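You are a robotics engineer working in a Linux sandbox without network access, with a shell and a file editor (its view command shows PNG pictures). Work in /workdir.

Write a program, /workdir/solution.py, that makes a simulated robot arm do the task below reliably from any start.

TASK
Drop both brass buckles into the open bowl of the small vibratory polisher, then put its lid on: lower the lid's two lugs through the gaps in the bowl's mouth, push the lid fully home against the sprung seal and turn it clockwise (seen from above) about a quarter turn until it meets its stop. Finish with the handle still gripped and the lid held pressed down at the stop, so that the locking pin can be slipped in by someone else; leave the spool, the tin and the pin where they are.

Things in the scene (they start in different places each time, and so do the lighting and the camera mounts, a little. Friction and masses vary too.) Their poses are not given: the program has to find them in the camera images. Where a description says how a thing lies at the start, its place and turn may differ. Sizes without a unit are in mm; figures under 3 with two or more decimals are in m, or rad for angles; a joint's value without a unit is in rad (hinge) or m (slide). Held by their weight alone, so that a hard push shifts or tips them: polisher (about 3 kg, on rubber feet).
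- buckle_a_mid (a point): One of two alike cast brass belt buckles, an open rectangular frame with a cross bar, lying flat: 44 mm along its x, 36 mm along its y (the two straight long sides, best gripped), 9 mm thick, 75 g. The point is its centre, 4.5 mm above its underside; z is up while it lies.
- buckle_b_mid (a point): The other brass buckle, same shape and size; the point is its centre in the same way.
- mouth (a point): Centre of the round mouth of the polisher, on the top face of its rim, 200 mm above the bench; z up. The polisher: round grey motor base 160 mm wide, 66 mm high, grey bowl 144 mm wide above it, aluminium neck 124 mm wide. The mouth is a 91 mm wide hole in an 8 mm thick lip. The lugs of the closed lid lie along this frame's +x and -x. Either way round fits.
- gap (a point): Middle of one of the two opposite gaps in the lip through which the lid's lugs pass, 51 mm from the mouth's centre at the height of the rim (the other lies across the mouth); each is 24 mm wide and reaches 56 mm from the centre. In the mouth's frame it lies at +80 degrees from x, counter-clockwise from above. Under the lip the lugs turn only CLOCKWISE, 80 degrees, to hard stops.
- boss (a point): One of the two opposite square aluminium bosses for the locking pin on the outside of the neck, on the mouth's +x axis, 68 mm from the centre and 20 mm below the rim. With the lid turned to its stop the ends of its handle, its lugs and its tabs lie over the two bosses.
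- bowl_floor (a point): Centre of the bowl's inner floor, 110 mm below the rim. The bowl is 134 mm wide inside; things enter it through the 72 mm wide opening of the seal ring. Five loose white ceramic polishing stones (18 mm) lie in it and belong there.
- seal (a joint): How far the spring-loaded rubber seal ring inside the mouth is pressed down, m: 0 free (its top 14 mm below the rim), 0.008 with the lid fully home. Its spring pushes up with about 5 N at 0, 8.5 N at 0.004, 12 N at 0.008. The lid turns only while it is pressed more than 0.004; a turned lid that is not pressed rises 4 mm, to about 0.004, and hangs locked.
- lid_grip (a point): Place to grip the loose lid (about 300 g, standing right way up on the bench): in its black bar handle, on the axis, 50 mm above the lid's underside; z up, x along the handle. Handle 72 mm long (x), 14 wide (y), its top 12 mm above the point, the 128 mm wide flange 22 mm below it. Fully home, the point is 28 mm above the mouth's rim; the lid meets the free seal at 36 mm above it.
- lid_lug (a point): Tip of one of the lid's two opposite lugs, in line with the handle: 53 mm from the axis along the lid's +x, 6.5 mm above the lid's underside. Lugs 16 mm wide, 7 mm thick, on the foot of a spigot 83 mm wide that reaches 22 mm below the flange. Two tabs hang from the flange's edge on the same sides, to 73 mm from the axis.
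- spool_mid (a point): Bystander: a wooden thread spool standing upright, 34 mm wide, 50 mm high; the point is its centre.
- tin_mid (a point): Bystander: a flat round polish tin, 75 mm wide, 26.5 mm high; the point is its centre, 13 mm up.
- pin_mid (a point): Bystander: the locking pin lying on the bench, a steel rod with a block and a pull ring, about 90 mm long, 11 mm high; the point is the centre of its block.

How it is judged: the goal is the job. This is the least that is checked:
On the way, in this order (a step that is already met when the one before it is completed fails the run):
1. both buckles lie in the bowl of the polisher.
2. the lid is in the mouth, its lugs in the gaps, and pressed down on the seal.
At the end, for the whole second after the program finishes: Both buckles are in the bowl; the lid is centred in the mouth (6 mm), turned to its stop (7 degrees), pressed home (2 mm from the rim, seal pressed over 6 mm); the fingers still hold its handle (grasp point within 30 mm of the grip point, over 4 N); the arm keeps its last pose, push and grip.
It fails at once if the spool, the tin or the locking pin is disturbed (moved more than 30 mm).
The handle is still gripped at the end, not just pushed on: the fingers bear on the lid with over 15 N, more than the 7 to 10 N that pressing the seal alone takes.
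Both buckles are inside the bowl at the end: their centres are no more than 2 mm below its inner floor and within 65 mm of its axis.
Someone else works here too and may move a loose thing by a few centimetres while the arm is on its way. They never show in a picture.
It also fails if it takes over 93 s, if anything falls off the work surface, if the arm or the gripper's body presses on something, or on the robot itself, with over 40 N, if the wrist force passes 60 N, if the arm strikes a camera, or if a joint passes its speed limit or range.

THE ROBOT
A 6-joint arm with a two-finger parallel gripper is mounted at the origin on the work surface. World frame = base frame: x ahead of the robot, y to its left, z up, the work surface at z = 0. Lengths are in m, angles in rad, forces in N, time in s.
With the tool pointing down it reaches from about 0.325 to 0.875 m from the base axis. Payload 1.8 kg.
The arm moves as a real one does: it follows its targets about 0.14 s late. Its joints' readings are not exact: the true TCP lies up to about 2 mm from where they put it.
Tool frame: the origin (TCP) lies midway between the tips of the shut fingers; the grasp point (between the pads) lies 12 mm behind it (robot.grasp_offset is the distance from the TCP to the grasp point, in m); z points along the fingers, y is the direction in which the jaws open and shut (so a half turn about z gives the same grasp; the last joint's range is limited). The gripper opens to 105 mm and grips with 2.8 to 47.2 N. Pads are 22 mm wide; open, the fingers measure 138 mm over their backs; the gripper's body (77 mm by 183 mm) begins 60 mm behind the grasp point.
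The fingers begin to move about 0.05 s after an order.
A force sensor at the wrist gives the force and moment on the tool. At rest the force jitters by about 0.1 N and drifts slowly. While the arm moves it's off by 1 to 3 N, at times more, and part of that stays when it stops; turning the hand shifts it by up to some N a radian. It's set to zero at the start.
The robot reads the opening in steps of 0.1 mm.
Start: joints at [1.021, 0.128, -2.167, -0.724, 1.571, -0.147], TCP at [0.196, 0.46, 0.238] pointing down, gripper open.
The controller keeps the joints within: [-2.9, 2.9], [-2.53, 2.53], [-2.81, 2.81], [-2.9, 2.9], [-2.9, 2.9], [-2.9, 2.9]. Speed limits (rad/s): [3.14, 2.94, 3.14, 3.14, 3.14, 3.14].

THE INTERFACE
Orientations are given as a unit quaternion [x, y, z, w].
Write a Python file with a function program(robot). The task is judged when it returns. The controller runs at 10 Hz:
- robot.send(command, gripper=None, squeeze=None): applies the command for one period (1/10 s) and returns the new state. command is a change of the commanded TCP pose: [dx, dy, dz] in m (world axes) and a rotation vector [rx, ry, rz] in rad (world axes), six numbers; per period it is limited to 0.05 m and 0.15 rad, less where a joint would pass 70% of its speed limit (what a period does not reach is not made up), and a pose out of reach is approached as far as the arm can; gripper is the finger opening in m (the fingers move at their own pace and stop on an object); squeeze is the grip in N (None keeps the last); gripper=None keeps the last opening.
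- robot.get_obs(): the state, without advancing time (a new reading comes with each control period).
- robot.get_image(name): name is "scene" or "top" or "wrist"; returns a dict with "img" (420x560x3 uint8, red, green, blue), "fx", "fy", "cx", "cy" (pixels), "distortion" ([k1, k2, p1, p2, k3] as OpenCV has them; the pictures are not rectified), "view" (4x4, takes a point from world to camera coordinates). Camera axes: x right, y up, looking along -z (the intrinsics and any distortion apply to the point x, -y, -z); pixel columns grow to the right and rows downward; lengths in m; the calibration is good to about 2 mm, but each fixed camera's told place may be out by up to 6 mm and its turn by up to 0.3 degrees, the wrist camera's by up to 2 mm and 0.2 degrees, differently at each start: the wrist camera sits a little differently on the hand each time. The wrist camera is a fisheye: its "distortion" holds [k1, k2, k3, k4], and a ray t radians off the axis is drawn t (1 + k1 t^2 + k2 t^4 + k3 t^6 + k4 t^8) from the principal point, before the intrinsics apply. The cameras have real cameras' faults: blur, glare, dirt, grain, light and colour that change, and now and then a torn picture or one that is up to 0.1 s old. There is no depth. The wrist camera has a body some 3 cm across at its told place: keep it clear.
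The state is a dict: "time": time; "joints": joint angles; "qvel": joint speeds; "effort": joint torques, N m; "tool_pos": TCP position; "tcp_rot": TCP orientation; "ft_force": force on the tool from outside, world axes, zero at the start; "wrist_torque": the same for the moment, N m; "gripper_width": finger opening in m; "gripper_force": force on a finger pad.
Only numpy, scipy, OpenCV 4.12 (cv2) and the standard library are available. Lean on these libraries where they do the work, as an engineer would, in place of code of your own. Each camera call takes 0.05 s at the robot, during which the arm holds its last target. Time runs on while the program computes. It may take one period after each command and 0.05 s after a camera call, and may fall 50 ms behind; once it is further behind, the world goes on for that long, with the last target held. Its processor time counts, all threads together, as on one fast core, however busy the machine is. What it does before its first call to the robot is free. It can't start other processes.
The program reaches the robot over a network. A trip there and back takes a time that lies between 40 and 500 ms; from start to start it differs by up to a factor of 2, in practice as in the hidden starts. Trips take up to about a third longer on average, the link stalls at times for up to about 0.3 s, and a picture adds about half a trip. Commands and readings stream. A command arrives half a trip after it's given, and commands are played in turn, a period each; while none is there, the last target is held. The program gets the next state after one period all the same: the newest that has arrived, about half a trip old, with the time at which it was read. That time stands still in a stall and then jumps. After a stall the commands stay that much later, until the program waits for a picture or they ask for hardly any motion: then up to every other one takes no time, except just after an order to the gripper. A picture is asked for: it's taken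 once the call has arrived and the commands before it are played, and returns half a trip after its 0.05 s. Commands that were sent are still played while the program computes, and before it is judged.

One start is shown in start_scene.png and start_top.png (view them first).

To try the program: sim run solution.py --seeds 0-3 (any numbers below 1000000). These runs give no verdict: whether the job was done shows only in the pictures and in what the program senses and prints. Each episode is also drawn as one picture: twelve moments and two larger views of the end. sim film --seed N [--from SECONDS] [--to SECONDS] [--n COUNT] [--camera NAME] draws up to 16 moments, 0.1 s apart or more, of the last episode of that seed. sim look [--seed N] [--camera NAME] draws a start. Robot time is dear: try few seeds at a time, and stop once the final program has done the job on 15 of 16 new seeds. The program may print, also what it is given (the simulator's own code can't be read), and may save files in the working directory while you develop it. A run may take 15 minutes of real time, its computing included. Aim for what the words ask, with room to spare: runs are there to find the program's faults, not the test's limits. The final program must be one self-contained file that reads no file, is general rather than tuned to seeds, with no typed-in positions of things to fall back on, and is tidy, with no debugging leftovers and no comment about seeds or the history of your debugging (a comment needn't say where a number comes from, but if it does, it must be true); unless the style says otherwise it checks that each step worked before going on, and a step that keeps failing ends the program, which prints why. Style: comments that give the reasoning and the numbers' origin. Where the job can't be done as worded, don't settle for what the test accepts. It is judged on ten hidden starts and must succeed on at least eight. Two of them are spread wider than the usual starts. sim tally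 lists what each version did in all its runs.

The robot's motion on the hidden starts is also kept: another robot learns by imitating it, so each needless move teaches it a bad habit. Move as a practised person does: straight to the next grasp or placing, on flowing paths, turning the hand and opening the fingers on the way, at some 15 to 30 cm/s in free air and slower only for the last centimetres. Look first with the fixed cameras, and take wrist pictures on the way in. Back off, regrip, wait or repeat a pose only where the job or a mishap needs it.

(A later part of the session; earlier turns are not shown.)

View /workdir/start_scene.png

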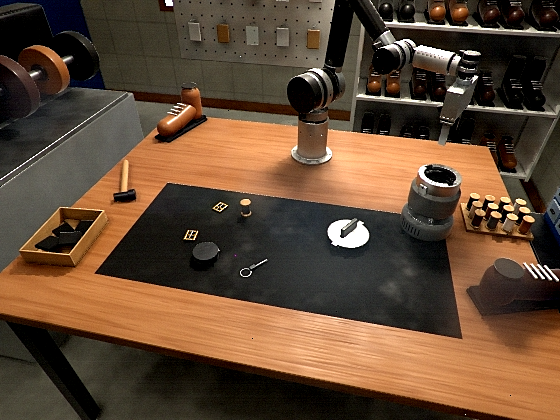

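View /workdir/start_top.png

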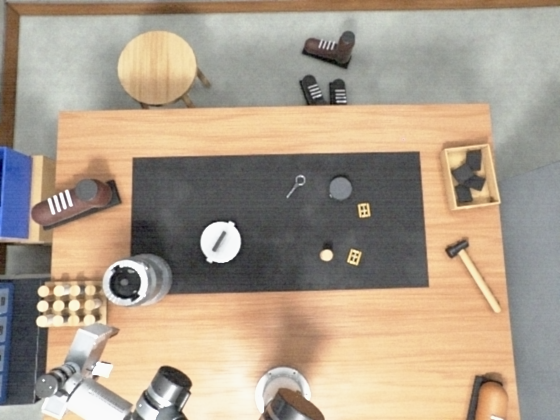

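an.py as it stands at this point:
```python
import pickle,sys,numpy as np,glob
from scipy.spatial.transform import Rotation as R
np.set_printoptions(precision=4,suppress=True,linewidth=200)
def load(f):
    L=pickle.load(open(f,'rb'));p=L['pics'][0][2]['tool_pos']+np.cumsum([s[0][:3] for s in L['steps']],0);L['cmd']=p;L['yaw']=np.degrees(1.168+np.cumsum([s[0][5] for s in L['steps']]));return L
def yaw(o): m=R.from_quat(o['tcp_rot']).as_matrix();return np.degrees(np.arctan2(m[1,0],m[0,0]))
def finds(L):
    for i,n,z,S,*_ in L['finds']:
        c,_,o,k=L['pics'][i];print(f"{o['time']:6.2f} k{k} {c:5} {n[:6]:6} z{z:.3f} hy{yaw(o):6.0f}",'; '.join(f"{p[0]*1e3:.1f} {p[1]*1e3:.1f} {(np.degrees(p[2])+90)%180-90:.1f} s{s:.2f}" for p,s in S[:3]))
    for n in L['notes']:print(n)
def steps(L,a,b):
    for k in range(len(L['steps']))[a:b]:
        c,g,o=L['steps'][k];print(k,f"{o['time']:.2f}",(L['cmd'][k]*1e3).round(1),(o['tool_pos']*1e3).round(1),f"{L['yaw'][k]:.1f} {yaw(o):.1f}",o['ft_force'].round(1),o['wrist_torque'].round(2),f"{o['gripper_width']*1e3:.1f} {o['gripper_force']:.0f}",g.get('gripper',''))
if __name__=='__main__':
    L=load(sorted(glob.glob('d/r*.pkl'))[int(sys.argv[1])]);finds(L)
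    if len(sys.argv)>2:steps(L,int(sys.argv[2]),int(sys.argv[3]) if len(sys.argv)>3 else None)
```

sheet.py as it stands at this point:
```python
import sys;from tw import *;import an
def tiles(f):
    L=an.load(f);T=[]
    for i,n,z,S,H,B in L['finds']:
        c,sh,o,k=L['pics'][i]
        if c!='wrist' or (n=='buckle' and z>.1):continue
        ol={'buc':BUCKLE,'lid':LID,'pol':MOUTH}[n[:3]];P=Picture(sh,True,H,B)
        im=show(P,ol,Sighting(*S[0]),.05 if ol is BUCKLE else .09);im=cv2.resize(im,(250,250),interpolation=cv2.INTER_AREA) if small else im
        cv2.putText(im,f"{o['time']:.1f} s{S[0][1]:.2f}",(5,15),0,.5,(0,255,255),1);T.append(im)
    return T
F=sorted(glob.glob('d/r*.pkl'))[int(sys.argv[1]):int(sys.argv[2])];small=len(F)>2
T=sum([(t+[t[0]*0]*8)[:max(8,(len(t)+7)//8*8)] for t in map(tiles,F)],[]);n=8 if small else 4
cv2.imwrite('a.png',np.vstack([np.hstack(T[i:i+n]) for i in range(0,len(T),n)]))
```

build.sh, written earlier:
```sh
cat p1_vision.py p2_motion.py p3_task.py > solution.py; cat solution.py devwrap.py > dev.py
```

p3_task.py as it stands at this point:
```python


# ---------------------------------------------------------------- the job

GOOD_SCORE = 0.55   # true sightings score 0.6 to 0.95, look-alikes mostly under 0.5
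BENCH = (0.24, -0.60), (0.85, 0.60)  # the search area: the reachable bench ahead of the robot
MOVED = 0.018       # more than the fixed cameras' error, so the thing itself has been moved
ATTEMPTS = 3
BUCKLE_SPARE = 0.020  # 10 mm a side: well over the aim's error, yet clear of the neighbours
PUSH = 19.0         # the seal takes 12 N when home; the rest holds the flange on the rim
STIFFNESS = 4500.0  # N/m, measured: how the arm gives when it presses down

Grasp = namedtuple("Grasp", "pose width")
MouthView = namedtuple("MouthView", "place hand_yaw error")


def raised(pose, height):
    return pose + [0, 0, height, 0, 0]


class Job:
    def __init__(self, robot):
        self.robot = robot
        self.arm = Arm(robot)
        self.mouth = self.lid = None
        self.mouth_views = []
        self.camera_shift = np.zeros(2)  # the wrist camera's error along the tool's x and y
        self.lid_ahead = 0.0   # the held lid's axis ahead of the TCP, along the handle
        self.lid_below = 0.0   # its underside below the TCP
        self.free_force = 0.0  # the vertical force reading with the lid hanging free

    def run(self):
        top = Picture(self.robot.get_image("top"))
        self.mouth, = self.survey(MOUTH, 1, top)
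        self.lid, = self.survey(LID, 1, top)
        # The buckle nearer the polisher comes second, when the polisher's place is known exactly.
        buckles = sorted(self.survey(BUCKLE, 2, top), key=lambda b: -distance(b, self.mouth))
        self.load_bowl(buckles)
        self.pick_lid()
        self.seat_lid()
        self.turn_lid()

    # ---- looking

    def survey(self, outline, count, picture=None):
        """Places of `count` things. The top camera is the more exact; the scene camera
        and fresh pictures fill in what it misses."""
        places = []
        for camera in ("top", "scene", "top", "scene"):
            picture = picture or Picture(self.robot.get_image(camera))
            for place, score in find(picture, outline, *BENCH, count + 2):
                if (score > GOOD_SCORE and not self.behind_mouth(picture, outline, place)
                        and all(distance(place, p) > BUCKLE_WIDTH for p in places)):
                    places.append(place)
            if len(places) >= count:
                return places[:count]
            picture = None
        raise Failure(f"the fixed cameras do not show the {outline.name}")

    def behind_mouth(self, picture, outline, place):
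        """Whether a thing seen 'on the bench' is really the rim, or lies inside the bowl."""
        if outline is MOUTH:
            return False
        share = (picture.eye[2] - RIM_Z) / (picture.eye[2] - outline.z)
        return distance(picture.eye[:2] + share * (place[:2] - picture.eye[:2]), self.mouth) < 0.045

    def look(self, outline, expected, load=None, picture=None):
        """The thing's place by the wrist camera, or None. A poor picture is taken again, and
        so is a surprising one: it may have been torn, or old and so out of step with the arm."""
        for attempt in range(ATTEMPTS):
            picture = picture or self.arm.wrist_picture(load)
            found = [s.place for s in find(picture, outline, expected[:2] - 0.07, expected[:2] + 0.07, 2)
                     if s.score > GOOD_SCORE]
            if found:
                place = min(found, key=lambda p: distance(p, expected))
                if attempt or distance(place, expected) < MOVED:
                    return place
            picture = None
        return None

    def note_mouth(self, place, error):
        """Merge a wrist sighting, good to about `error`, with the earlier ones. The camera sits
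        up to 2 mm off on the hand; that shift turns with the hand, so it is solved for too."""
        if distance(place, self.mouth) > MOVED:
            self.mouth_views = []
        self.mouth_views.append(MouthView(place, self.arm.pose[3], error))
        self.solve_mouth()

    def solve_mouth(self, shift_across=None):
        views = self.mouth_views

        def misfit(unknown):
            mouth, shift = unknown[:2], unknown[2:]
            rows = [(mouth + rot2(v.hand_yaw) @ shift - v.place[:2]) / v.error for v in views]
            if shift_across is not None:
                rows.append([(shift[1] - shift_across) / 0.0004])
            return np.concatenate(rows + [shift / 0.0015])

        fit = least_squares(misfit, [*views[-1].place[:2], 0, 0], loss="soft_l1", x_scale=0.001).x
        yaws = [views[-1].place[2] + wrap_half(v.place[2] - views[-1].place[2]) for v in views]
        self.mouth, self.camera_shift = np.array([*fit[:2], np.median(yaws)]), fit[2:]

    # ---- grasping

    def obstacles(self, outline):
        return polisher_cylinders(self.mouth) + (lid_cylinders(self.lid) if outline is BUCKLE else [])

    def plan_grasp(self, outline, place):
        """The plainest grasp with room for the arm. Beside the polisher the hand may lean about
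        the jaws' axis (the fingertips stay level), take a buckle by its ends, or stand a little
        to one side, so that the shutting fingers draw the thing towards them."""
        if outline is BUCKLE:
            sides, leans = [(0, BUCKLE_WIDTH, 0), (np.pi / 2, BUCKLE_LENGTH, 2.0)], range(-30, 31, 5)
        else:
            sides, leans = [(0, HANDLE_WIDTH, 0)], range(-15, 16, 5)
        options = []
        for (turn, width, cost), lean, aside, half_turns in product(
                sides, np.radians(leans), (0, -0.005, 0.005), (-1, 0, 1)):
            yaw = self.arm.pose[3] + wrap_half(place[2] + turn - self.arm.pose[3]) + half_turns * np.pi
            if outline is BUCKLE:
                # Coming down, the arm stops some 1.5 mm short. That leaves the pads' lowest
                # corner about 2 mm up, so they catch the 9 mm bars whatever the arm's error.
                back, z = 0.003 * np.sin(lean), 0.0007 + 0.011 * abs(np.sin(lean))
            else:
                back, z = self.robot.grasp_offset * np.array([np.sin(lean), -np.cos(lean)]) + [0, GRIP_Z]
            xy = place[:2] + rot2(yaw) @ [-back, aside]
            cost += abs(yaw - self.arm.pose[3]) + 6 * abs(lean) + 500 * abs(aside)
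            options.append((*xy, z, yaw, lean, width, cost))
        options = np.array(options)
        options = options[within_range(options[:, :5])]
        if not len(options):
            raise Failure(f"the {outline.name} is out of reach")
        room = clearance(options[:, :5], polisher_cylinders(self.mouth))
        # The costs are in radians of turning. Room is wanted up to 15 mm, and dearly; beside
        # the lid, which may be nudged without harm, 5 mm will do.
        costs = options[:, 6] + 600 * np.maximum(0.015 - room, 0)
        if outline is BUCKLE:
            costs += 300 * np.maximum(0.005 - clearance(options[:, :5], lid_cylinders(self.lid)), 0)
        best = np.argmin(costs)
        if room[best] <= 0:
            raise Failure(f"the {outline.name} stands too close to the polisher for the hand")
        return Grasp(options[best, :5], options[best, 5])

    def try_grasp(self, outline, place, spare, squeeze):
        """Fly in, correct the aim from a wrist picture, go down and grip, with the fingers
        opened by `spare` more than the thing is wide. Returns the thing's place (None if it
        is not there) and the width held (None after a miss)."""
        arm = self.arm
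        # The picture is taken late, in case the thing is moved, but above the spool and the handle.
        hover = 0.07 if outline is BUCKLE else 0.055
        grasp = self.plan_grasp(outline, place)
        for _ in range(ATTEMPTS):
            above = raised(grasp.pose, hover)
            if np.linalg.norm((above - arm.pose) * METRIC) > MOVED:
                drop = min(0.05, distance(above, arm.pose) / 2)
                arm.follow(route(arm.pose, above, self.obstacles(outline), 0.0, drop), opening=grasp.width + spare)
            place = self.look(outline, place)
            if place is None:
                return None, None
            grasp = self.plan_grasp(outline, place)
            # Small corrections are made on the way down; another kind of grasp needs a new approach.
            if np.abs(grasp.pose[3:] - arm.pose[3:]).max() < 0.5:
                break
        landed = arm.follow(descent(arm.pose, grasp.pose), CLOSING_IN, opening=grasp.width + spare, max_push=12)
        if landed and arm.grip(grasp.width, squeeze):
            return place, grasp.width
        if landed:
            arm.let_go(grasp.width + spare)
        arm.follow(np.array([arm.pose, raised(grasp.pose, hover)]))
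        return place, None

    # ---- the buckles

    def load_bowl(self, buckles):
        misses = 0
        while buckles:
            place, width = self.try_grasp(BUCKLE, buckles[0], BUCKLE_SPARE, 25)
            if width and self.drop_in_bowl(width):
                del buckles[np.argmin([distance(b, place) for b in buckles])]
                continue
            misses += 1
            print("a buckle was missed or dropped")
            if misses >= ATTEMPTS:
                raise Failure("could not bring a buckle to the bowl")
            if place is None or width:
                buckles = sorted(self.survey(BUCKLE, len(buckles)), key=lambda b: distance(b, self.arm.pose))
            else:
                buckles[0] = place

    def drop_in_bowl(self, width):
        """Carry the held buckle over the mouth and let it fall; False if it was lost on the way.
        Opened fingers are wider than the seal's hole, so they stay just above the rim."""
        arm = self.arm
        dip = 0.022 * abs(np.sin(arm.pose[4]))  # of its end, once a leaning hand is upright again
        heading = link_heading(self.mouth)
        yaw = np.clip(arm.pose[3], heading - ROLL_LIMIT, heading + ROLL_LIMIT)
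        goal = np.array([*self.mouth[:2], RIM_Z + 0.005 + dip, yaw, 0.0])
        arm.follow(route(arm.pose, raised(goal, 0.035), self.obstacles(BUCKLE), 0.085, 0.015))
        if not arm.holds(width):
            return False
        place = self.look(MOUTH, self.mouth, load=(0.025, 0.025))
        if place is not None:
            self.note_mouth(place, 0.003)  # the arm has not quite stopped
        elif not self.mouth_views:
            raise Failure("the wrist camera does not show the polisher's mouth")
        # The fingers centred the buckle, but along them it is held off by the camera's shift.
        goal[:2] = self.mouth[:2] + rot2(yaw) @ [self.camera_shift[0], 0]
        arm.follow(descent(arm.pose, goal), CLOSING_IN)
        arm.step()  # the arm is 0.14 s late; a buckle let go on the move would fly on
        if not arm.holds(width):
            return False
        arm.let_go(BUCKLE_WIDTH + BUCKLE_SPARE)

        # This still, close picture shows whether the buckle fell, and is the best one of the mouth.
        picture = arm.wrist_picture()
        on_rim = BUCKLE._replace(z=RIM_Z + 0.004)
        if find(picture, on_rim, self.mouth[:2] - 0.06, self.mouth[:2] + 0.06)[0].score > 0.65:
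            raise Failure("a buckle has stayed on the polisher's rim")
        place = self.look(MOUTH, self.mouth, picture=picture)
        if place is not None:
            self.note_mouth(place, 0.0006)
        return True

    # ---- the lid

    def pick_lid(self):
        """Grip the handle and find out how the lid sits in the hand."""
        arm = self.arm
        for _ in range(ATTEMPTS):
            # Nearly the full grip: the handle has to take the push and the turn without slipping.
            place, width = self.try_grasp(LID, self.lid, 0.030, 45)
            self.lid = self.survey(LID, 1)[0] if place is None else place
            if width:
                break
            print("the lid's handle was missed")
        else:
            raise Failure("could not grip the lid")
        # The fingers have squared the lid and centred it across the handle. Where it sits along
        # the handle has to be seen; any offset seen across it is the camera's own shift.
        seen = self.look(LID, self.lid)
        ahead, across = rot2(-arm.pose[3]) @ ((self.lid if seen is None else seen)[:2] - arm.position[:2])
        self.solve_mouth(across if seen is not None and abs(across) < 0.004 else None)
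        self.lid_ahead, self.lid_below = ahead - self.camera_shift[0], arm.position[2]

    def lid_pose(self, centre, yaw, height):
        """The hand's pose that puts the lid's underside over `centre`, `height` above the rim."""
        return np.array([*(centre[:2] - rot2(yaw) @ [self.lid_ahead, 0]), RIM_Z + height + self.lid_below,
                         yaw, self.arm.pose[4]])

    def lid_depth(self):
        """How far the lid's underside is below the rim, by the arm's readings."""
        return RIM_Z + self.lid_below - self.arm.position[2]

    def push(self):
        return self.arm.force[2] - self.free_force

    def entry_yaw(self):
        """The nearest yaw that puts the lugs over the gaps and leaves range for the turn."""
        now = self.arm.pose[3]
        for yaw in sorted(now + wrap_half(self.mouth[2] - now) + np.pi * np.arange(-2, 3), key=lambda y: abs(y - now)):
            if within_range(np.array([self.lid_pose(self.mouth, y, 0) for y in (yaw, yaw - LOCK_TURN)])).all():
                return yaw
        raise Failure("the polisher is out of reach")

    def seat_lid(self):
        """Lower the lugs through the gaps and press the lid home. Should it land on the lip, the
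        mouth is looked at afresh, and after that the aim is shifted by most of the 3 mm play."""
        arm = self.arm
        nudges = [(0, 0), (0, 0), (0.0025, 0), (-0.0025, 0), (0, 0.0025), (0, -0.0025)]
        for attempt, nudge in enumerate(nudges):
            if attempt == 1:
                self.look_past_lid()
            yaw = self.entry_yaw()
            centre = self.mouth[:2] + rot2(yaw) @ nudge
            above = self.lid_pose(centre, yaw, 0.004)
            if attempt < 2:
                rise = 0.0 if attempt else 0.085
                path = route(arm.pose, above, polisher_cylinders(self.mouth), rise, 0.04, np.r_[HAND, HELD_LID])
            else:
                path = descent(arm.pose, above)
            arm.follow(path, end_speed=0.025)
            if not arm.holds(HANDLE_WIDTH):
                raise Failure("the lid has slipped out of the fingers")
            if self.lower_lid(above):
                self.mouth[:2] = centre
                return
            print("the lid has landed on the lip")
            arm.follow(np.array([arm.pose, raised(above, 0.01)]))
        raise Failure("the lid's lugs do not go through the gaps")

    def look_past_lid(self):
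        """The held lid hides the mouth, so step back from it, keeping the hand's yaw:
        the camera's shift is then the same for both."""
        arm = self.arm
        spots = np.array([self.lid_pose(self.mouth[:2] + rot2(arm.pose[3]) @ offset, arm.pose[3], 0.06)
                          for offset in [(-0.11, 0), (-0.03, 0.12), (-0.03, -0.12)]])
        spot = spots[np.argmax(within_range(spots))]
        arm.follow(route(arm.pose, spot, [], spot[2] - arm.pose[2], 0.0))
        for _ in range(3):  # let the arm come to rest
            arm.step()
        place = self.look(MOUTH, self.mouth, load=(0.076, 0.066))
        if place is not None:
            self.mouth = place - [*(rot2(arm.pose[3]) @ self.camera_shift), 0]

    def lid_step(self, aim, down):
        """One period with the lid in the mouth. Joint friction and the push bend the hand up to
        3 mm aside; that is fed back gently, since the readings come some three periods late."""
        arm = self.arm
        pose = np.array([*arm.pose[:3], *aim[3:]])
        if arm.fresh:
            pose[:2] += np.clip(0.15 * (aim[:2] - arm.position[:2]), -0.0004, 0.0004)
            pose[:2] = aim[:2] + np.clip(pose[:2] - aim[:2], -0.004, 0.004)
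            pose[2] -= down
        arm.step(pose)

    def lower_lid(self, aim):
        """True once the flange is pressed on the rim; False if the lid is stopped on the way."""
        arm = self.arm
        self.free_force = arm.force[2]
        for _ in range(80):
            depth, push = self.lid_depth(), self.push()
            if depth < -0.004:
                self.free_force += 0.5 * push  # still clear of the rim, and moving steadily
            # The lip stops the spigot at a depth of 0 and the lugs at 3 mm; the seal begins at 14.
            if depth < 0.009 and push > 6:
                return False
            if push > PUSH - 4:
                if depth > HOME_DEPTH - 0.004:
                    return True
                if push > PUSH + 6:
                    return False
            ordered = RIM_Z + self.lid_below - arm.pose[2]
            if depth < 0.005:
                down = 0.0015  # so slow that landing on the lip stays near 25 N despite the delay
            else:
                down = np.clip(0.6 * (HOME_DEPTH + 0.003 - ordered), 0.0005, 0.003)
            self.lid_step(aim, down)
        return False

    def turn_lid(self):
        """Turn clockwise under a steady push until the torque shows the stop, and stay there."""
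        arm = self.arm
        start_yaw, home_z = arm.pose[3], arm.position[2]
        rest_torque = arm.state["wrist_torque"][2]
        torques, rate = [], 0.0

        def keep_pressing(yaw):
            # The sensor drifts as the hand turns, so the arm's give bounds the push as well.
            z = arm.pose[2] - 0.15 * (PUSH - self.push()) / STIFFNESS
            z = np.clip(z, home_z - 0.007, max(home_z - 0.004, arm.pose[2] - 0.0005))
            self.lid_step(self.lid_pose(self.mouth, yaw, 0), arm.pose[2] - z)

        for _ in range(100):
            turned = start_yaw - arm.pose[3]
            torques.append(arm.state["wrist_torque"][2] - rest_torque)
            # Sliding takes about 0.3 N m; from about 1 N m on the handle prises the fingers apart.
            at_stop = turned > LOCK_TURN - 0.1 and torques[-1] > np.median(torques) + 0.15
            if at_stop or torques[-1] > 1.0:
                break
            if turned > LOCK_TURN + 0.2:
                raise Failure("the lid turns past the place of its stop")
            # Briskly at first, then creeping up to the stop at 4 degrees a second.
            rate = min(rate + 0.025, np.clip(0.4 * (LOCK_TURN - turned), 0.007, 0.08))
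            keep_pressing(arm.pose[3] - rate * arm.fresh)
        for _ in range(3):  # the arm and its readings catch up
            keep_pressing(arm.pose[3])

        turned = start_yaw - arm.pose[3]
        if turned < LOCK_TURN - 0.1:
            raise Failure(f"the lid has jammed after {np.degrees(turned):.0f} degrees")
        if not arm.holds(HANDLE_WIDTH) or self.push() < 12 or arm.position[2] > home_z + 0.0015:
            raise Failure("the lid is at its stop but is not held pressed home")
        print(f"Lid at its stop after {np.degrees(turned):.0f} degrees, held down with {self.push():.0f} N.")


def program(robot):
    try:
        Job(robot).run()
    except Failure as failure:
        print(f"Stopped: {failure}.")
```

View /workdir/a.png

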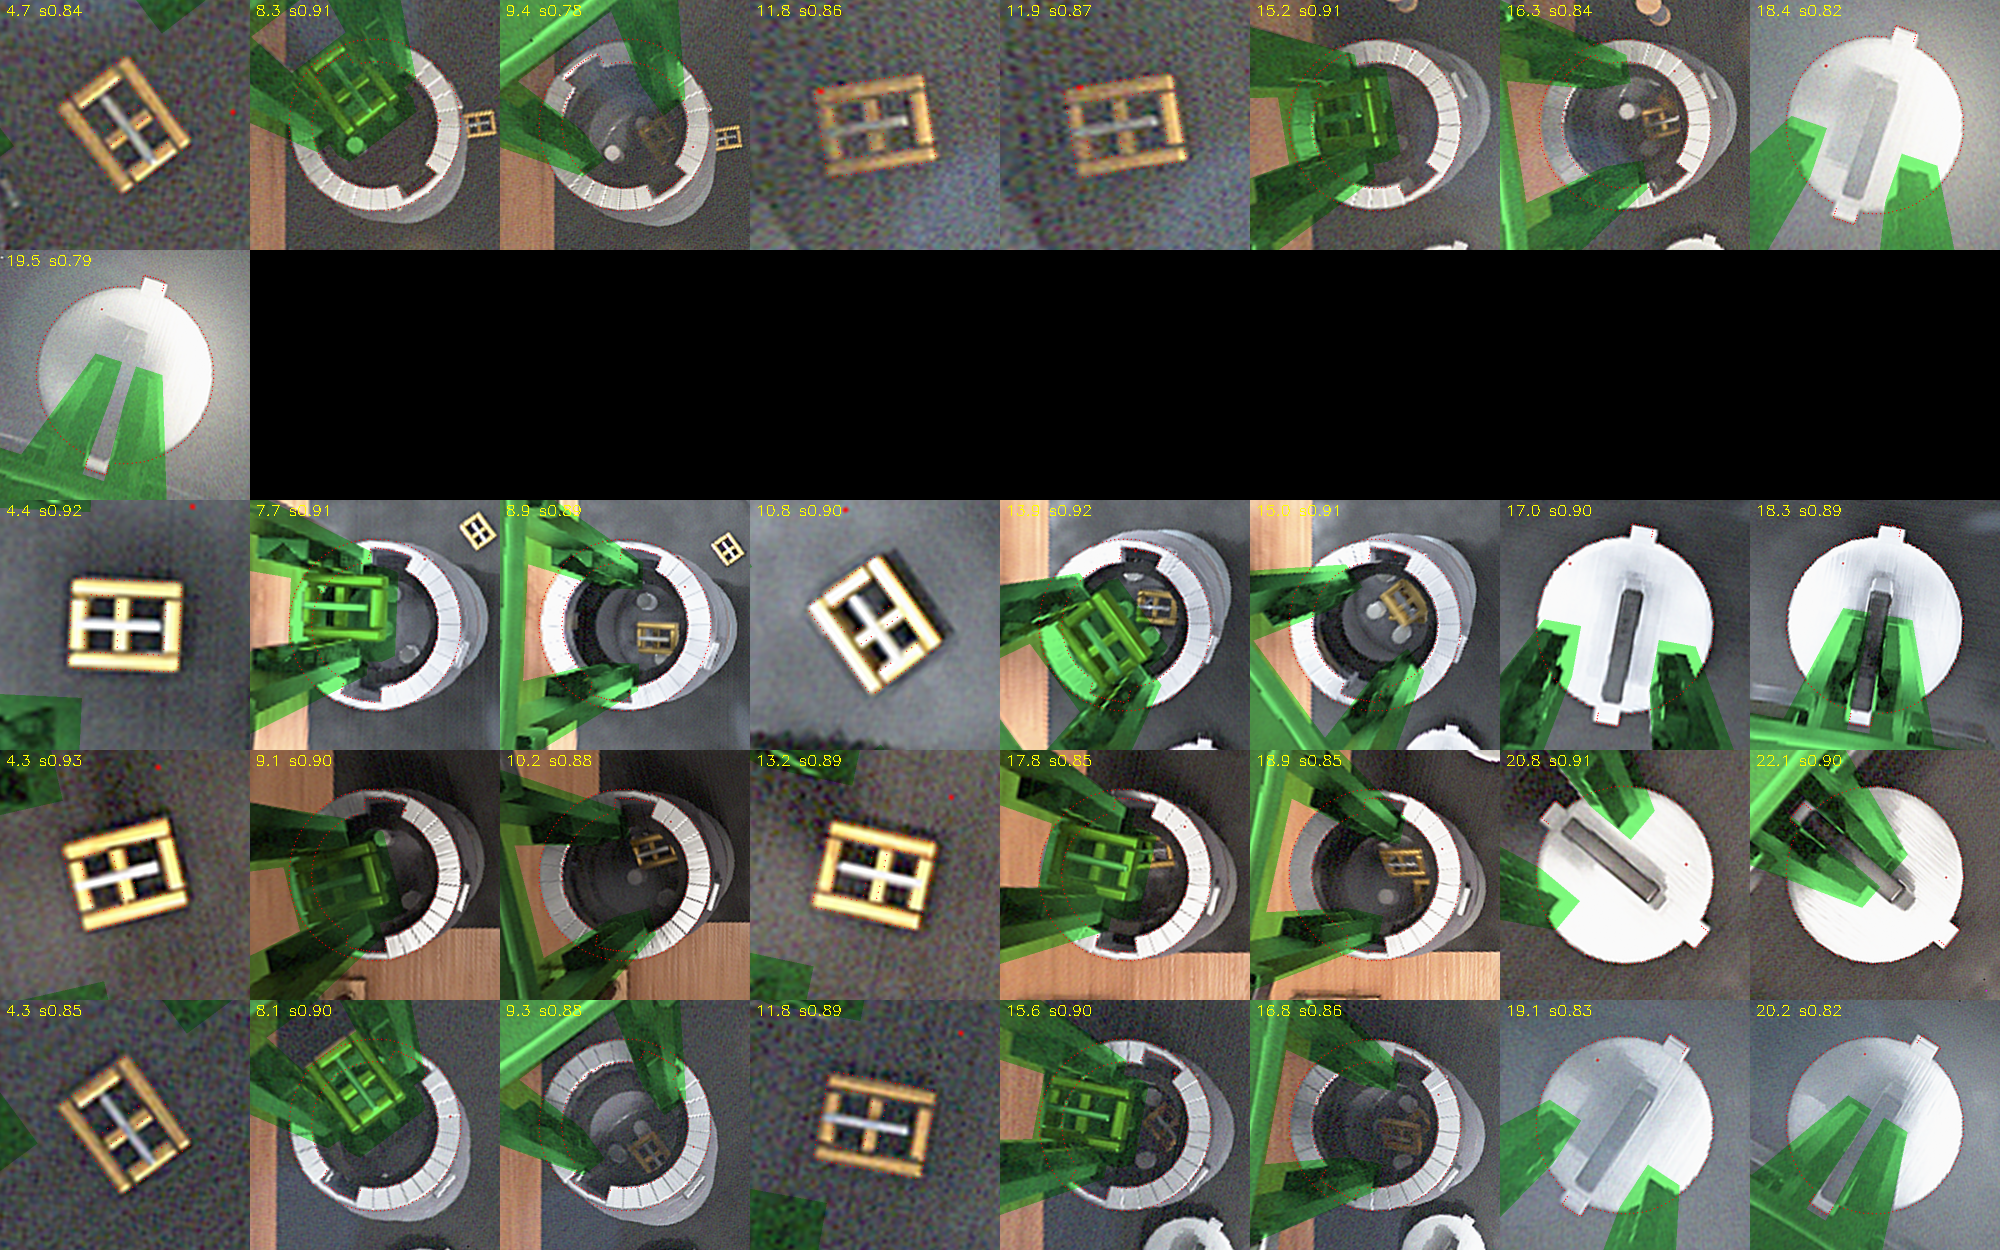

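```bash
cd /workdir; python3 - <<'E'
def rep(s,a,b):
    assert s.count(a)==1,a; return s.replace(a,b)
t=open('p3_task.py').read()
a=t.index('    def lid_step');b=t.index('        turned = start_yaw - arm.pose[3]\n        if turned < LOCK')
t=t[:a]+'''    def lower_lid(self, aim):
        """True once the flange is pressed on the rim; False if the lid is stopped on the way."""
        arm = self.arm
        self.free_force = arm.force[2]
        for _ in range(80):
            depth, push = self.lid_depth(), self.push()
            if depth < -0.004:
                self.free_force += 0.5 * push  # still clear of the rim, and moving steadily
            # The lip stops the spigot at a depth of 0 and the lugs at 3 mm; the seal begins at 14.
            if depth < 0.009 and push > 6:
                return False
            if push > PUSH - 4 and depth > HOME_DEPTH - 0.004:
                return True
            if push > PUSH + 6:
                return False
            if depth < 0.005:
                # So slowly that, despite the delay, landing on the lip is a light touch. Joint
                # friction leaves the hand up to 3 mm aside; that is fed back gently.
                move = [*np.clip(0.15 * (aim[:2] - arm.position[:2]), -0.0004, 0.0004), -0.0015]
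            else:
                # The lugs are through: on to a little past home, then creep until the force is there.
                ordered = RIM_Z + self.lid_below - arm.pose[2]
                move = [0, 0, -np.clip(0.6 * (HOME_DEPTH + 0.003 - ordered), 0.0005, 0.003)]
            arm.step(arm.pose + [*move, 0, 0] if arm.fresh else None)
        return False

    def turn_lid(self):
        """Turn clockwise under a steady push until the torque shows the stop, and stay there."""
        arm = self.arm
        start_yaw, home_z = arm.pose[3], arm.position[2]
        axis = arm.pose[:2] + rot2(start_yaw) @ [self.lid_ahead, 0]
        rest_torque = arm.state["wrist_torque"][2]
        torques, rate = [], 0.0

        def press_and_turn(angle):
            pose = self.lid_pose(axis, arm.pose[3] - angle, 0)
            # The sensor drifts as the hand turns, so the arm's give bounds the push as well.
            pose[2] = np.clip(arm.pose[2] - 0.15 * (PUSH - self.push()) / STIFFNESS,
                              home_z - 0.007, home_z - 0.0035)
            arm.step(pose if arm.fresh else None)

        for _ in range(100):
            turned = start_yaw - arm.pose[3]
            torques.append(arm.state["wrist_torque"][2] - rest_torque)
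            # Sliding takes about 0.3 N m; from about 1 N m on the handle prises the fingers apart.
            at_stop = turned > LOCK_TURN - 0.1 and torques[-1] > np.median(torques) + 0.15
            if at_stop or torques[-1] > 1.0:
                break
            if turned > LOCK_TURN + 0.2:
                raise Failure("the lid turns past the place of its stop")
            # Briskly at first, then creeping up to the stop at 4 degrees a second.
            rate = min(rate + 0.025, np.clip(0.4 * (LOCK_TURN - turned), 0.007, 0.08))
            press_and_turn(rate)
        for _ in range(3):  # the arm and its readings catch up
            press_and_turn(0.0)

'''+t[b:]
t=rep(t,"                self.mouth[:2] = centre\n","")
open('p3_task.py','w').write(t)
E
sh build.sh
cat > inj1.py <<'E'

_low=Job.lower_lid
def _l(self,aim):
    arm=self.arm
    for k in range(9): arm.step(raised(arm.pose,-.0012))
    for k in range(4): arm.step()
    base=arm.pose.copy();f0=arm.force.copy();Rm=rot2(aim[3]);out=[]
    for d in ([1,0],[-1,0],[0,1],[0,-1]):
        u=Rm@d
        for k in range(22):
            arm.step(arm.pose+[*(u*.0005),0,0,0])
            if -(arm.force-f0)[:2]@u>2.0:break
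        out.append(round(float((arm.position[:2]-aim[:2])@u*1e3),1))
        for k in range(7): arm.step(base)
    print('room +x -x +y -y',out,'shift',self.camera_shift.round(4),'ahead',round(self.lid_ahead,4),'yaws',[round(np.degrees(v.hand_yaw)) for v in self.mouth_views],round(np.degrees(aim[3])))
    return _low(self,aim)
Job.lower_lid=_l
E
cat dev.py inj1.py > dev1.py; sim run dev1.py --seeds 10-13
```

```bash
cd /workdir; cat > inj2.py <<'E'

# injected faults: first buckle grasp aimed 45 mm off along the buckle, mouth estimate spoilt by 25 mm
_pg=Job.plan_grasp;_n=[0]
def _p(self,o,place):
    g=_pg(self,o,place);_n[0]+=1
    if _n[0]==2: g.pose[:2]+=rot2(g.pose[3])@[.04,0]
    return g
Job.plan_grasp=_p
_sl=Job.seat_lid
def _s2(self):
    print('mouth',self.mouth);self.mouth=self.mouth+[.018,-.017,0];_sl(self);print('mouth',self.mouth)
Job.seat_lid=_s2
E
cat dev.py inj2.py > dev2.py; sim run dev2.py --seeds 139-139
cat > inj3.py <<'E'

# injected faults: buckle let go in transit; gaps' angle spoilt by 9 degrees
_d=Job.drop_in_bowl;_n=[0]
def _dd(self,w):
    _n[0]+=1
    if _n[0]==1:
        self.arm.follow(np.array([self.arm.pose,raised(self.arm.pose,.02)]));self.arm.let_go(.045);self.arm.step(gripper=0.0)
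    return _d(self,w)
Job.drop_in_bowl=_dd
_sl=Job.seat_lid
def _s2(self):
    print('mouth',self.mouth);self.mouth=self.mouth+[0,0,.2];_sl(self);print('mouth',self.mouth)
Job.seat_lid=_s2
E
cat dev.py inj3.py > dev3.py; sim run dev3.py --seeds 127-127
```

```text
seed 10: ran (37.04 s, 0.4 s of it while the program computed)
  peaks (forces smoothed over 0.04 s; joint_speed as a share of its limit): {'wrist_N': 19.04, 'joint_speed': 0.42}
  printed:
    room +x -x +y -y [3.1, 3.9, 2.4, 6.2] shift [-0.001   0.0008] ahead 0.0019 yaws [-5, -5, -37, -37] 48
    Lid at its stop after 79 degrees, held down with 21 N.
    /workdir/d/r220325984.pkl
seed 11: ran (37.59 s, 0.38 s of it while the program computed)
  peaks (forces smoothed over 0.04 s; joint_speed as a share of its limit): {'wrist_N': 21.44, 'joint_speed': 0.33}
  printed:
    room +x -x +y -y [4.3, 2.4, 3.7, 4.9] shift [-0.0016 -0.0008] ahead 0.0033 yaws [7, 7, 33, 33] 37
    Lid at its stop after 81 degrees, held down with 25 N.
    /workdir/d/r220326956.pkl
seed 12: ran (39.38 s, 0.38 s of it while the program computed)
  peaks (forces smoothed over 0.04 s; joint_speed as a share of its limit): {'wrist_N': 23.69, 'joint_speed': 0.27}
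  printed:
    room +x -x +y -y [4.5, 1.9, 4.5, 4.3] shift [-0.0012  0.0001] ahead 0.0023 yaws [99, 99, -3, -3] 51
    Lid at its stop after 81 degrees, held down with 19 N.
    /workdir/d/r220326277.pkl
seed 13: ran (40.98 s, 0.45 s of it while the program computed)
  peaks (forces smoothed over 0.04 s; joint_speed as a share of its limit): {'wrist_N': 26.19, 'joint_speed': 0.34}; upsets: ['buckle_a was moved 32 mm at 3.1 s']
  printed:
    room +x -x +y -y [3.5, 3.4, 3.7, 4.7] shift [-0.0011 -0.0012] ahead 0.0011 yaws [5, 5, -65, -65] 58
    Lid at its stop after 80 degrees, held down with 17 N.
    /workdir/d/r220329519.pkl
seed 10 drawn, picture: /workdir/pics/film_12_10.png
seed 11 drawn, picture: /workdir/pics/film_12_11.png
seed 12 drawn, picture: /workdir/pics/film_12_12.png
seed 13 drawn, picture: /workdir/pics/film_12_13.png
4 run
```

```text
seed 139: ran (35.61 s, 0.45 s of it while the program computed)
  peaks (forces smoothed over 0.04 s; joint_speed as a share of its limit): {'wrist_N': 24.98, 'joint_speed': 0.43}
  printed:
    a buckle was missed or dropped
    mouth [0.44635095 0.15692925 0.71543556]
    the lid has landed on the lip
    mouth [0.44526128 0.15275205 0.70639255]
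    Lid at its stop after 76 degrees, held down with 27 N.
    /workdir/d/r220396511.pkl
seed 139 drawn, picture: /workdir/pics/film_13_139.png
1 run
seed 127: ran (39.8 s, 0.53 s of it while the program computed)
  peaks (forces smoothed over 0.04 s; joint_speed as a share of its limit): {'wrist_N': 18.57, 'joint_speed': 0.31}
  printed:
    a buckle was missed or dropped
    mouth [0.45295135 0.10160983 2.05041035]
    the lid has landed on the lip
    mouth [0.45259607 0.10465803 2.06043037]
    Lid at its stop after 82 degrees, held down with 17 N.
    /workdir/d/r220464450.pkl
seed 127 drawn, picture: /workdir/pics/film_14_127.png
1 run
```

```bash
cd /workdir; python3 an.py 10 -62; python3 an.py 11; python3 sheet.py 10 12; python3 -c "
import cv2;a=cv2.imread('a.png');cv2.imwrite('a.png',cv2.resize(a,None,fx=.5,fy=.5,interpolation=cv2.INTER_AREA))"
```

View /workdir/a.png

```text
  0.10 k0 top   polish z0.200 hy    67 452.4 148.4 40.5 s0.91; 294.0 506.1 -4.6 s0.28; 569.9 357.7 21.9 s0.22
  0.10 k0 top   lid    z0.028 hy    67 582.2 413.3 -84.6 s0.89; 461.3 171.9 58.4 s0.40; 441.4 136.6 -56.9 s0.32
  0.10 k0 top   buckle z0.006 hy    67 371.2 -294.0 -63.5 s0.82; 574.3 -129.0 -61.0 s0.81; 505.0 180.9 4.6 s0.35
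  4.73 k41 wrist buckle z0.006 hy   -63 365.8 -283.4 -63.7 s0.89; 302.5 -334.3 -90.0 s0.34
  8.17 k74 wrist buckle z0.006 hy   -64 365.8 -283.5 -63.4 s0.87; 302.5 -336.5 -89.8 s0.35
 12.00 k111 wrist polish z0.200 hy   -63 446.3 157.3 40.9 s0.92; 516.0 78.4 10.6 s0.14
 13.13 k121 wrist buckle z0.204 hy   -63 442.2 119.6 21.3 s0.43
 13.13 k121 wrist polish z0.200 hy   -63 446.6 157.1 41.0 s0.92; 508.0 106.0 25.5 s0.10
 15.22 k140 wrist buckle z0.006 hy   -61 568.0 -119.4 -61.2 s0.92; 643.9 -106.1 -17.1 s0.23
 18.65 k173 wrist polish z0.200 hy   -61 446.0 157.3 41.6 s0.90; 509.3 188.6 -72.2 s0.18
 19.78 k183 wrist buckle z0.204 hy   -61 441.7 117.8 19.1 s0.39
 19.78 k183 wrist polish z0.200 hy   -61 446.6 157.0 40.7 s0.91; 507.8 105.0 -57.8 s0.11
 21.88 k202 wrist lid    z0.028 hy   -85 578.5 423.6 -84.7 s0.90; 517.1 359.3 1.3 s0.17
 23.21 k214 wrist lid    z0.028 hy   -85 578.9 423.2 -86.2 s0.91; 521.8 359.2 0.4 s0.19
 29.22 k272 wrist polish z0.200 hy    41 445.0 152.9 40.3 s0.94; 518.2 178.5 -49.5 s0.13
 29.35 k272 wrist polish z0.200 hy    41 445.1 153.0 40.5 s0.94; 509.6 143.6 -8.5 s0.10
(111, 'mouth', array([0.4463, 0.1573, 0.7147]), array([0., 0.]))
(121, 'mouth', array([0.4466, 0.1571, 0.7154]), array([0., 0.]))
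(173, 'mouth', array([0.4466, 0.1571, 0.7162]), array([-0.,  0.]))
(183, 'mouth', array([0.4466, 0.1571, 0.7154]), array([-0., -0.]))
(214, 'mouth', array([0.4464, 0.1569, 0.7154]), array([-0.    ,  0.0003]))
259 27.81 [462.7 138.5 266.7] [461.9 139.4 244.1] 41.0 41.0 [ 0.1  0.5 -4. ] [-0.09  0.09 -0.01] 13.8 45 None
260 27.91 [458.8 135.1 281.4] [463.4 139.6 251.1] 41.0 41.0 [ 1.1  0.6 -3.4] [-0.07  0.03  0.  ] 13.8 45 None
261 28.01 [451.4 128.7 291.4] [462.8 139.5 257.6] 41.0 41.0 [ 0.5  0.5 -3.4] [-0.08  0.05  0.01] 13.8 45 None
262 28.11 [439.1 118.  296.9] [460.6 138.4 268. ] 41.0 41.0 [ 0.8 -0.4 -3.7] [-0.06  0.04  0.  ] 13.8 45 None
263 28.21 [421.3 102.5 298.9] [456.3 134.5 281.2] 41.0 41.0 [ 1.3  0.5 -2.5] [-0.02  0.01 -0.  ] 13.8 45 None
264 28.31 [404.8  88.2 299.2] [450.1 127.3 293.8] 41.0 41.1 [ 0.9  1.2 -2.3] [-0.02  0.01  0.  ] 13.8 45 None
265 28.41 [393.4  78.3 299.3] [438.9 115.6 301.9] 41.0 41.2 [ 1.3  1.1 -1.9] [-0.04  0.01  0.  ] 13.8 45 None
266 28.51 [387.2  72.9 299.3] [422.  101.1 303.9] 41.0 41.2 [ 0.   0.8 -2.2] [-0.09  0.1  -0.  ] 13.8 45 None
267 28.61 [384.2  70.3 299.3] [407.3  88.1 305.6] 41.0 41.1 [-0.2 -1.2 -4.3] [-0.14  0.15  0.  ] 13.8 45 None
268 28.71 [381.4  67.8 299.3] [397.1  79.  306.7] 41.0 41.0 [-0.2 -0.1 -3.1] [-0.12  0.16  0.01] 13.8 45 None
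269 28.81 [381.4  67.8 299.3] [390.5  73.8 305.4] 41.0 41.0 [-0.4 -0.6 -2.6] [-0.1   0.11  0.  ] 13.8 45 
270 28.91 [381.4  67.8 299.3] [385.7  70.6 302.5] 41.0 41.0 [ 0.2 -0.2 -3.5] [-0.09  0.12 -0.  ] 13.8 45 
271 29.01 [381.4  67.8 299.3] [383.2  68.9 301.1] 41.0 41.0 [-0.2 -0.3 -3.3] [-0.11  0.11 -0.  ] 13.8 45 
272 29.45 [383.7  70.9 298.7] [381.8  68.4 299.8] 41.0 41.0 [ 0.  -0.  -3.3] [-0.08  0.09  0.01] 13.8 45 None
273 29.55 [390.4  79.8 297. ] [381.8  68.4 299.9] 40.9 41.0 [ 0.5  0.  -3.3] [-0.08  0.06 -0.  ] 13.8 45 None
274 29.65 [401.6  94.7 294.2] [382.5  70.8 298.4] 40.8 40.5 [-0.7 -0.5 -2.5] [-0.2   0.13 -0.  ] 13.8 45 None
275 29.75 [416.9 115.  289.7] [389.2  80.7 295.9] 40.7 40.4 [ 0.2 -0.7 -2.6] [-0.15  0.14 -0.  ] 13.8 45 None
276 29.85 [430.5 133.2 282.6] [401.1  95.9 292.8] 40.6 40.3 [ 0.3 -0.4 -2.9] [-0.15  0.11  0.01] 13.8 45 None
277 29.95 [438.8 144.1 272.1] [415.3 114.3 287.4] 40.5 40.3 [ 0.5 -0.9 -2.1] [-0.06  0.05  0.01] 13.8 45 None
278 30.05 [443.  149.7 258.7] [427.3 130.7 278.4] 40.5 40.3 [ 1.4 -0.  -2.7] [-0.01  0.01 -0.01] 13.8 45 None
279 30.15 [444.3 151.4 251.1] [435.3 141.5 267.2] 40.5 40.3 [ 0.5  0.6 -4.4] [-0.01  0.08  0.01] 13.8 45 None
280 30.25 [444.7 152.  248. ] [442.  147.4 259.1] 40.5 40.3 [ 1.1  0.9 -4.2] [-0.04  0.05 -0.  ] 13.8 45 None
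281 30.35 [445.  152.4 245.7] [444.9 149.7 253.2] 40.5 40.3 [ 0.7  0.2 -3.7] [-0.08  0.05 -0.02] 13.8 45 None
282 30.45 [445.3 152.8 243.3] [445.4 150.9 249.8] 40.5 40.3 [ 0.4  0.1 -3.5] [-0.07  0.07  0.  ] 13.8 45 None
283 30.55 [445.3 153.1 241.8] [445.8 152.  247.9] 40.5 40.4 [ 0.4  0.1 -3.2] [-0.07  0.09  0.  ] 13.8 45 
284 30.65 [445.3 153.2 240.3] [445.9 152.8 245.5] 40.5 40.4 [ 0.4 -0.2 -3. ] [-0.08  0.08 -0.  ] 13.8 45 
285 30.75 [445.2 153.2 238.8] [445.7 153.4 243.2] 40.5 40.4 [-0.   0.2 -3.1] [-0.08  0.08 -0.  ] 13.8 45 
286 30.85 [445.1 153.2 237.3] [445.6 153.7 241.4] 40.5 40.5 [ 0.4  0.1 -3.4] [-0.08  0.08  0.  ] 13.8 45 
287 30.95 [445.1 153.  235.8] [445.5 153.7 239.8] 40.5 40.5 [ 0.2  0.5 -3.1] [-0.09  0.08 -0.  ] 13.8 45 
288 31.05 [445.1 152.9 234.3] [445.4 153.7 238.3] 40.5 40.5 [ 0.3  0.3 -3.1] [-0.08  0.08  0.  ] 13.8 45 
289 31.15 [445.  152.8 232.8] [445.3 153.7 236.7] 40.5 40.5 [ 0.2  0.3 -3. ] [-0.07  0.08 -0.  ] 13.8 45 
290 31.25 [445.  152.6 231.3] [445.3 153.7 235.1] 40.5 40.5 [ 0.2  0.  -3.1] [-0.08  0.08 -0.  ] 13.8 45 
291 31.35 [445.1 152.5 229.8] [445.2 153.7 233.6] 40.5 40.5 [ 0.   0.3 -3.3] [-0.08  0.08 -0.01] 13.8 45 
292 31.45 [445.1 152.5 226.8] [445.2 153.6 232.1] 40.5 40.5 [-0.   0.2 -3.5] [-0.07  0.08 -0.  ] 13.8 45 
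293 31.55 [445.1 152.5 223.8] [445.3 153.7 230.4] 40.5 40.5 [ 0.2  0.2 -3.1] [-0.07  0.07 -0.  ] 13.8 45 
294 31.65 [445.1 152.5 220.8] [445.2 153.7 227.7] 40.5 40.5 [ 0.4 -0.4 -2.8] [-0.07  0.09  0.  ] 13.8 45 
295 31.75 [445.1 152.5 217.8] [445.4 153.7 224.8] 40.5 40.5 [-2.  -0.9  2.3] [-0.07  0.63  0.05] 13.8 45 
296 31.85 [445.1 152.5 215.7] [445.7 153.7 222.1] 40.5 40.5 [-3.1 -1.   4.4] [-0.07  0.9   0.06] 13.8 45 
297 31.95 [445.1 152.5 214.8] [445.7 153.8 219.5] 40.5 40.5 [-4.4 -0.7  6.5] [-0.08  1.07  0.04] 13.8 45 
298 32.05 [445.1 152.5 214.3] [445.8 153.8 217.5] 40.5 40.5 [-5.3 -1.4  8. ] [-0.1   1.27  0.04] 13.8 45 
299 32.15 [445.1 152.5 213.8] [446.5 153.9 217.4] 40.5 40.5 [-7.5 -1.7 14.2] [-0.05  1.92  0.09] 13.8 45 
300 32.25 [445.1 152.5 213.8] [446.7 153.9 217.4] 39.0 40.5 [-8.3 -2.  15.8] [-0.02  2.07  0.11] 13.8 45 
301 32.35 [445.1 152.5 213.8] [447.  154.  217.4] 36.2 40.3 [-7.1 -1.5 16.8] [-0.01  1.96  0.27] 13.8 45 
302 32.45 [445.1 152.5 213.8] [447.4 153.8 217.5] 31.9 38.6 [-3.4  0.6 12.3] [0.29 1.03 0.28] 13.8 45 
303 32.55 [445.1 152.5 213.7] [448.  152.9 217.6] 27.3 35.6 [-1.6  0.  11.5] [0.29 0.67 0.24] 13.8 45 
304 32.65 [445.1 152.5 213.6] [448.3 152.  217.7] 22.7 31.5 [-0.6 -0.2 11.3] [0.08 0.47 0.23] 13.8 45 
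305 32.75 [445.1 152.5 213.4] [448.5 151.8 217.7] 18.1 27.0 [-0.8 -1.6 11.6] [-0.08  0.41  0.23] 13.8 45 
306 32.85 [445.1 152.5 213.3] [448.6 151.7 217.7] 13.5 22.5 [-0.5 -1.8 11.7] [-0.13  0.44  0.23] 13.8 45 
307 32.95 [445.1 152.5 213.1] [448.7 151.7 217.6] 9.0 17.9 [-0.9 -1.6 12.7] [-0.15  0.45  0.25] 13.8 45 
308 33.05 [445.1 152.5 213. ] [448.8 151.7 217.6] 4.4 13.3 [-0.7 -1.9 13. ] [-0.17  0.47  0.26] 13.8 45 
309 33.15 [445.1 152.4 212.9] [448.8 151.8 217.5] -0.2 8.8 [-0.9 -1.6 14.4] [-0.11  0.48  0.31] 13.8 45 
310 33.25 [445.1 152.4 212.9] [448.5 151.9 217.3] -4.8 4.2 [-1.7 -0.7 17.2] [-0.01  0.68  0.39] 13.8 45 
311 33.35 [445.1 152.4 212.9] [448.3 152.  217.3] -9.4 -0.4 [-2.  0. 20.] [-0.03  0.77  0.4 ] 13.8 45 
312 33.45 [445.1 152.4 213.1] [448.1 151.9 217.3] -14.0 -5.0 [-0.  -0.3 19.1] [-0.12  0.53  0.37] 13.8 45 
313 33.55 [445.1 152.4 213.2] [447.9 151.6 217.3] -18.5 -9.6 [ 0.6 -1.4 18.8] [-0.31  0.28  0.32] 13.8 45 
314 33.65 [445.1 152.4 213.3] [447.9 151.4 217.3] -23.1 -14.2 [ 0.1 -1.5 20. ] [-0.38  0.38  0.35] 13.8 45 
315 33.75 [445.1 152.4 213.4] [447.9 151.5 217.3] -27.7 -18.7 [-1.3 -0.4 20.8] [-0.39  0.47  0.39] 13.8 45 
316 33.85 [445.1 152.4 213.6] [447.9 151.8 217.3] -32.3 -23.3 [-1.3  1.1 21.6] [-0.13  0.65  0.52] 13.8 45 
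317 33.95 [445.1 152.4 213.8] [447.8 152.3 217.2] -35.2 -27.8 [-2.1  2.3 23.1] [0.1  0.83 0.56] 13.8 45 
318 34.05 [445.1 152.4 213.9] [447.9 152.6 217.2] -35.2 -31.8 [-2.9  3.6 23.7] [0.18 0.9  0.54] 13.8 45 
319 34.15 [445.1 152.4 213.9] [447.9 152.7 217.2] -35.2 -34.1 [-1.8  3.6 23.9] [0.17 0.89 0.51] 13.8 45 
320 34.25 [445.1 152.4 213.9] [448.  152.7 217.2] -35.2 -34.8 [-2.4  3.2 24.3] [0.19 0.89 0.52] 13.8 45 
  0.10 k0 top   polish z0.200 hy    67 457.1 104.6 -62.3 s0.89; 638.7 -545.3 -38.9 s0.25; 295.1 514.4 -15.7 s0.20
  0.10 k0 top   lid    z0.028 hy    67 412.1 442.3 7.7 s0.85; 467.3 115.1 9.8 s0.39; 452.9 88.8 -3.3 s0.33
  0.10 k0 top   buckle z0.006 hy    67 584.9 -171.0 68.8 s0.76; 336.0 -350.7 41.3 s0.65; 559.0 -353.7 -62.9 s0.37
  4.34 k38 wrist buckle z0.006 hy    41 331.9 -351.4 40.7 s0.86; 302.1 -315.5 89.9 s0.27
  8.95 k83 top   buckle z0.006 hy    40 584.9 -171.0 68.9 s0.74; 337.6 -353.8 42.2 s0.67; 249.9 140.0 1.7 s0.38
 11.17 k102 wrist buckle z0.006 hy    69 579.1 -173.4 68.9 s0.91; 595.9 -139.4 59.6 s0.21
 14.59 k135 wrist polish z0.200 hy    69 452.4 100.9 -63.0 s0.87; 388.1 142.1 -0.2 s0.14
 15.71 k145 wrist buckle z0.204 hy    69 435.8 141.0 18.7 s0.37
 15.71 k145 wrist polish z0.200 hy    69 452.4 101.3 -62.3 s0.88; 491.7 111.0 1.4 s0.15
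 18.32 k170 wrist buckle z0.006 hy    42 333.8 -354.5 42.2 s0.86; 290.3 -420.6 88.8 s0.23
 22.27 k208 wrist polish z0.200 hy    42 451.6 101.6 -62.8 s0.91; 489.4 103.9 49.1 s0.14
 23.39 k218 wrist buckle z0.204 hy    42 497.1 145.4 -45.6 s0.32
 23.39 k218 wrist polish z0.200 hy    42 451.8 101.7 -61.0 s0.80; 503.9 138.3 -57.7 s0.14
 25.61 k239 wrist lid    z0.028 hy     8 406.6 441.2 9.2 s0.88; 388.9 509.5 -46.1 s0.35
 26.72 k249 wrist lid    z0.028 hy     9 406.6 442.5 10.4 s0.84; 420.7 492.6 -0.1 s0.19
 32.42 k304 wrist polish z0.200 hy   -51 452.7 105.6 -61.9 s0.94; 518.8 66.9 -50.0 s0.15
(135, 'mouth', array([0.4524, 0.1009, 2.0418]), array([0., 0.]))
(145, 'mouth', array([0.4524, 0.1013, 2.0483]), array([-0., -0.]))
(208, 'mouth', array([0.4523, 0.1014, 2.046 ]), array([-0.0001, -0.    ]))
(218, 'mouth', array([0.4524, 0.102 , 2.0504]), array([-0.0006,  0.    ]))
(249, 'mouth', array([0.453 , 0.1016, 2.0504]), array([-0.0006,  0.0007]))
```

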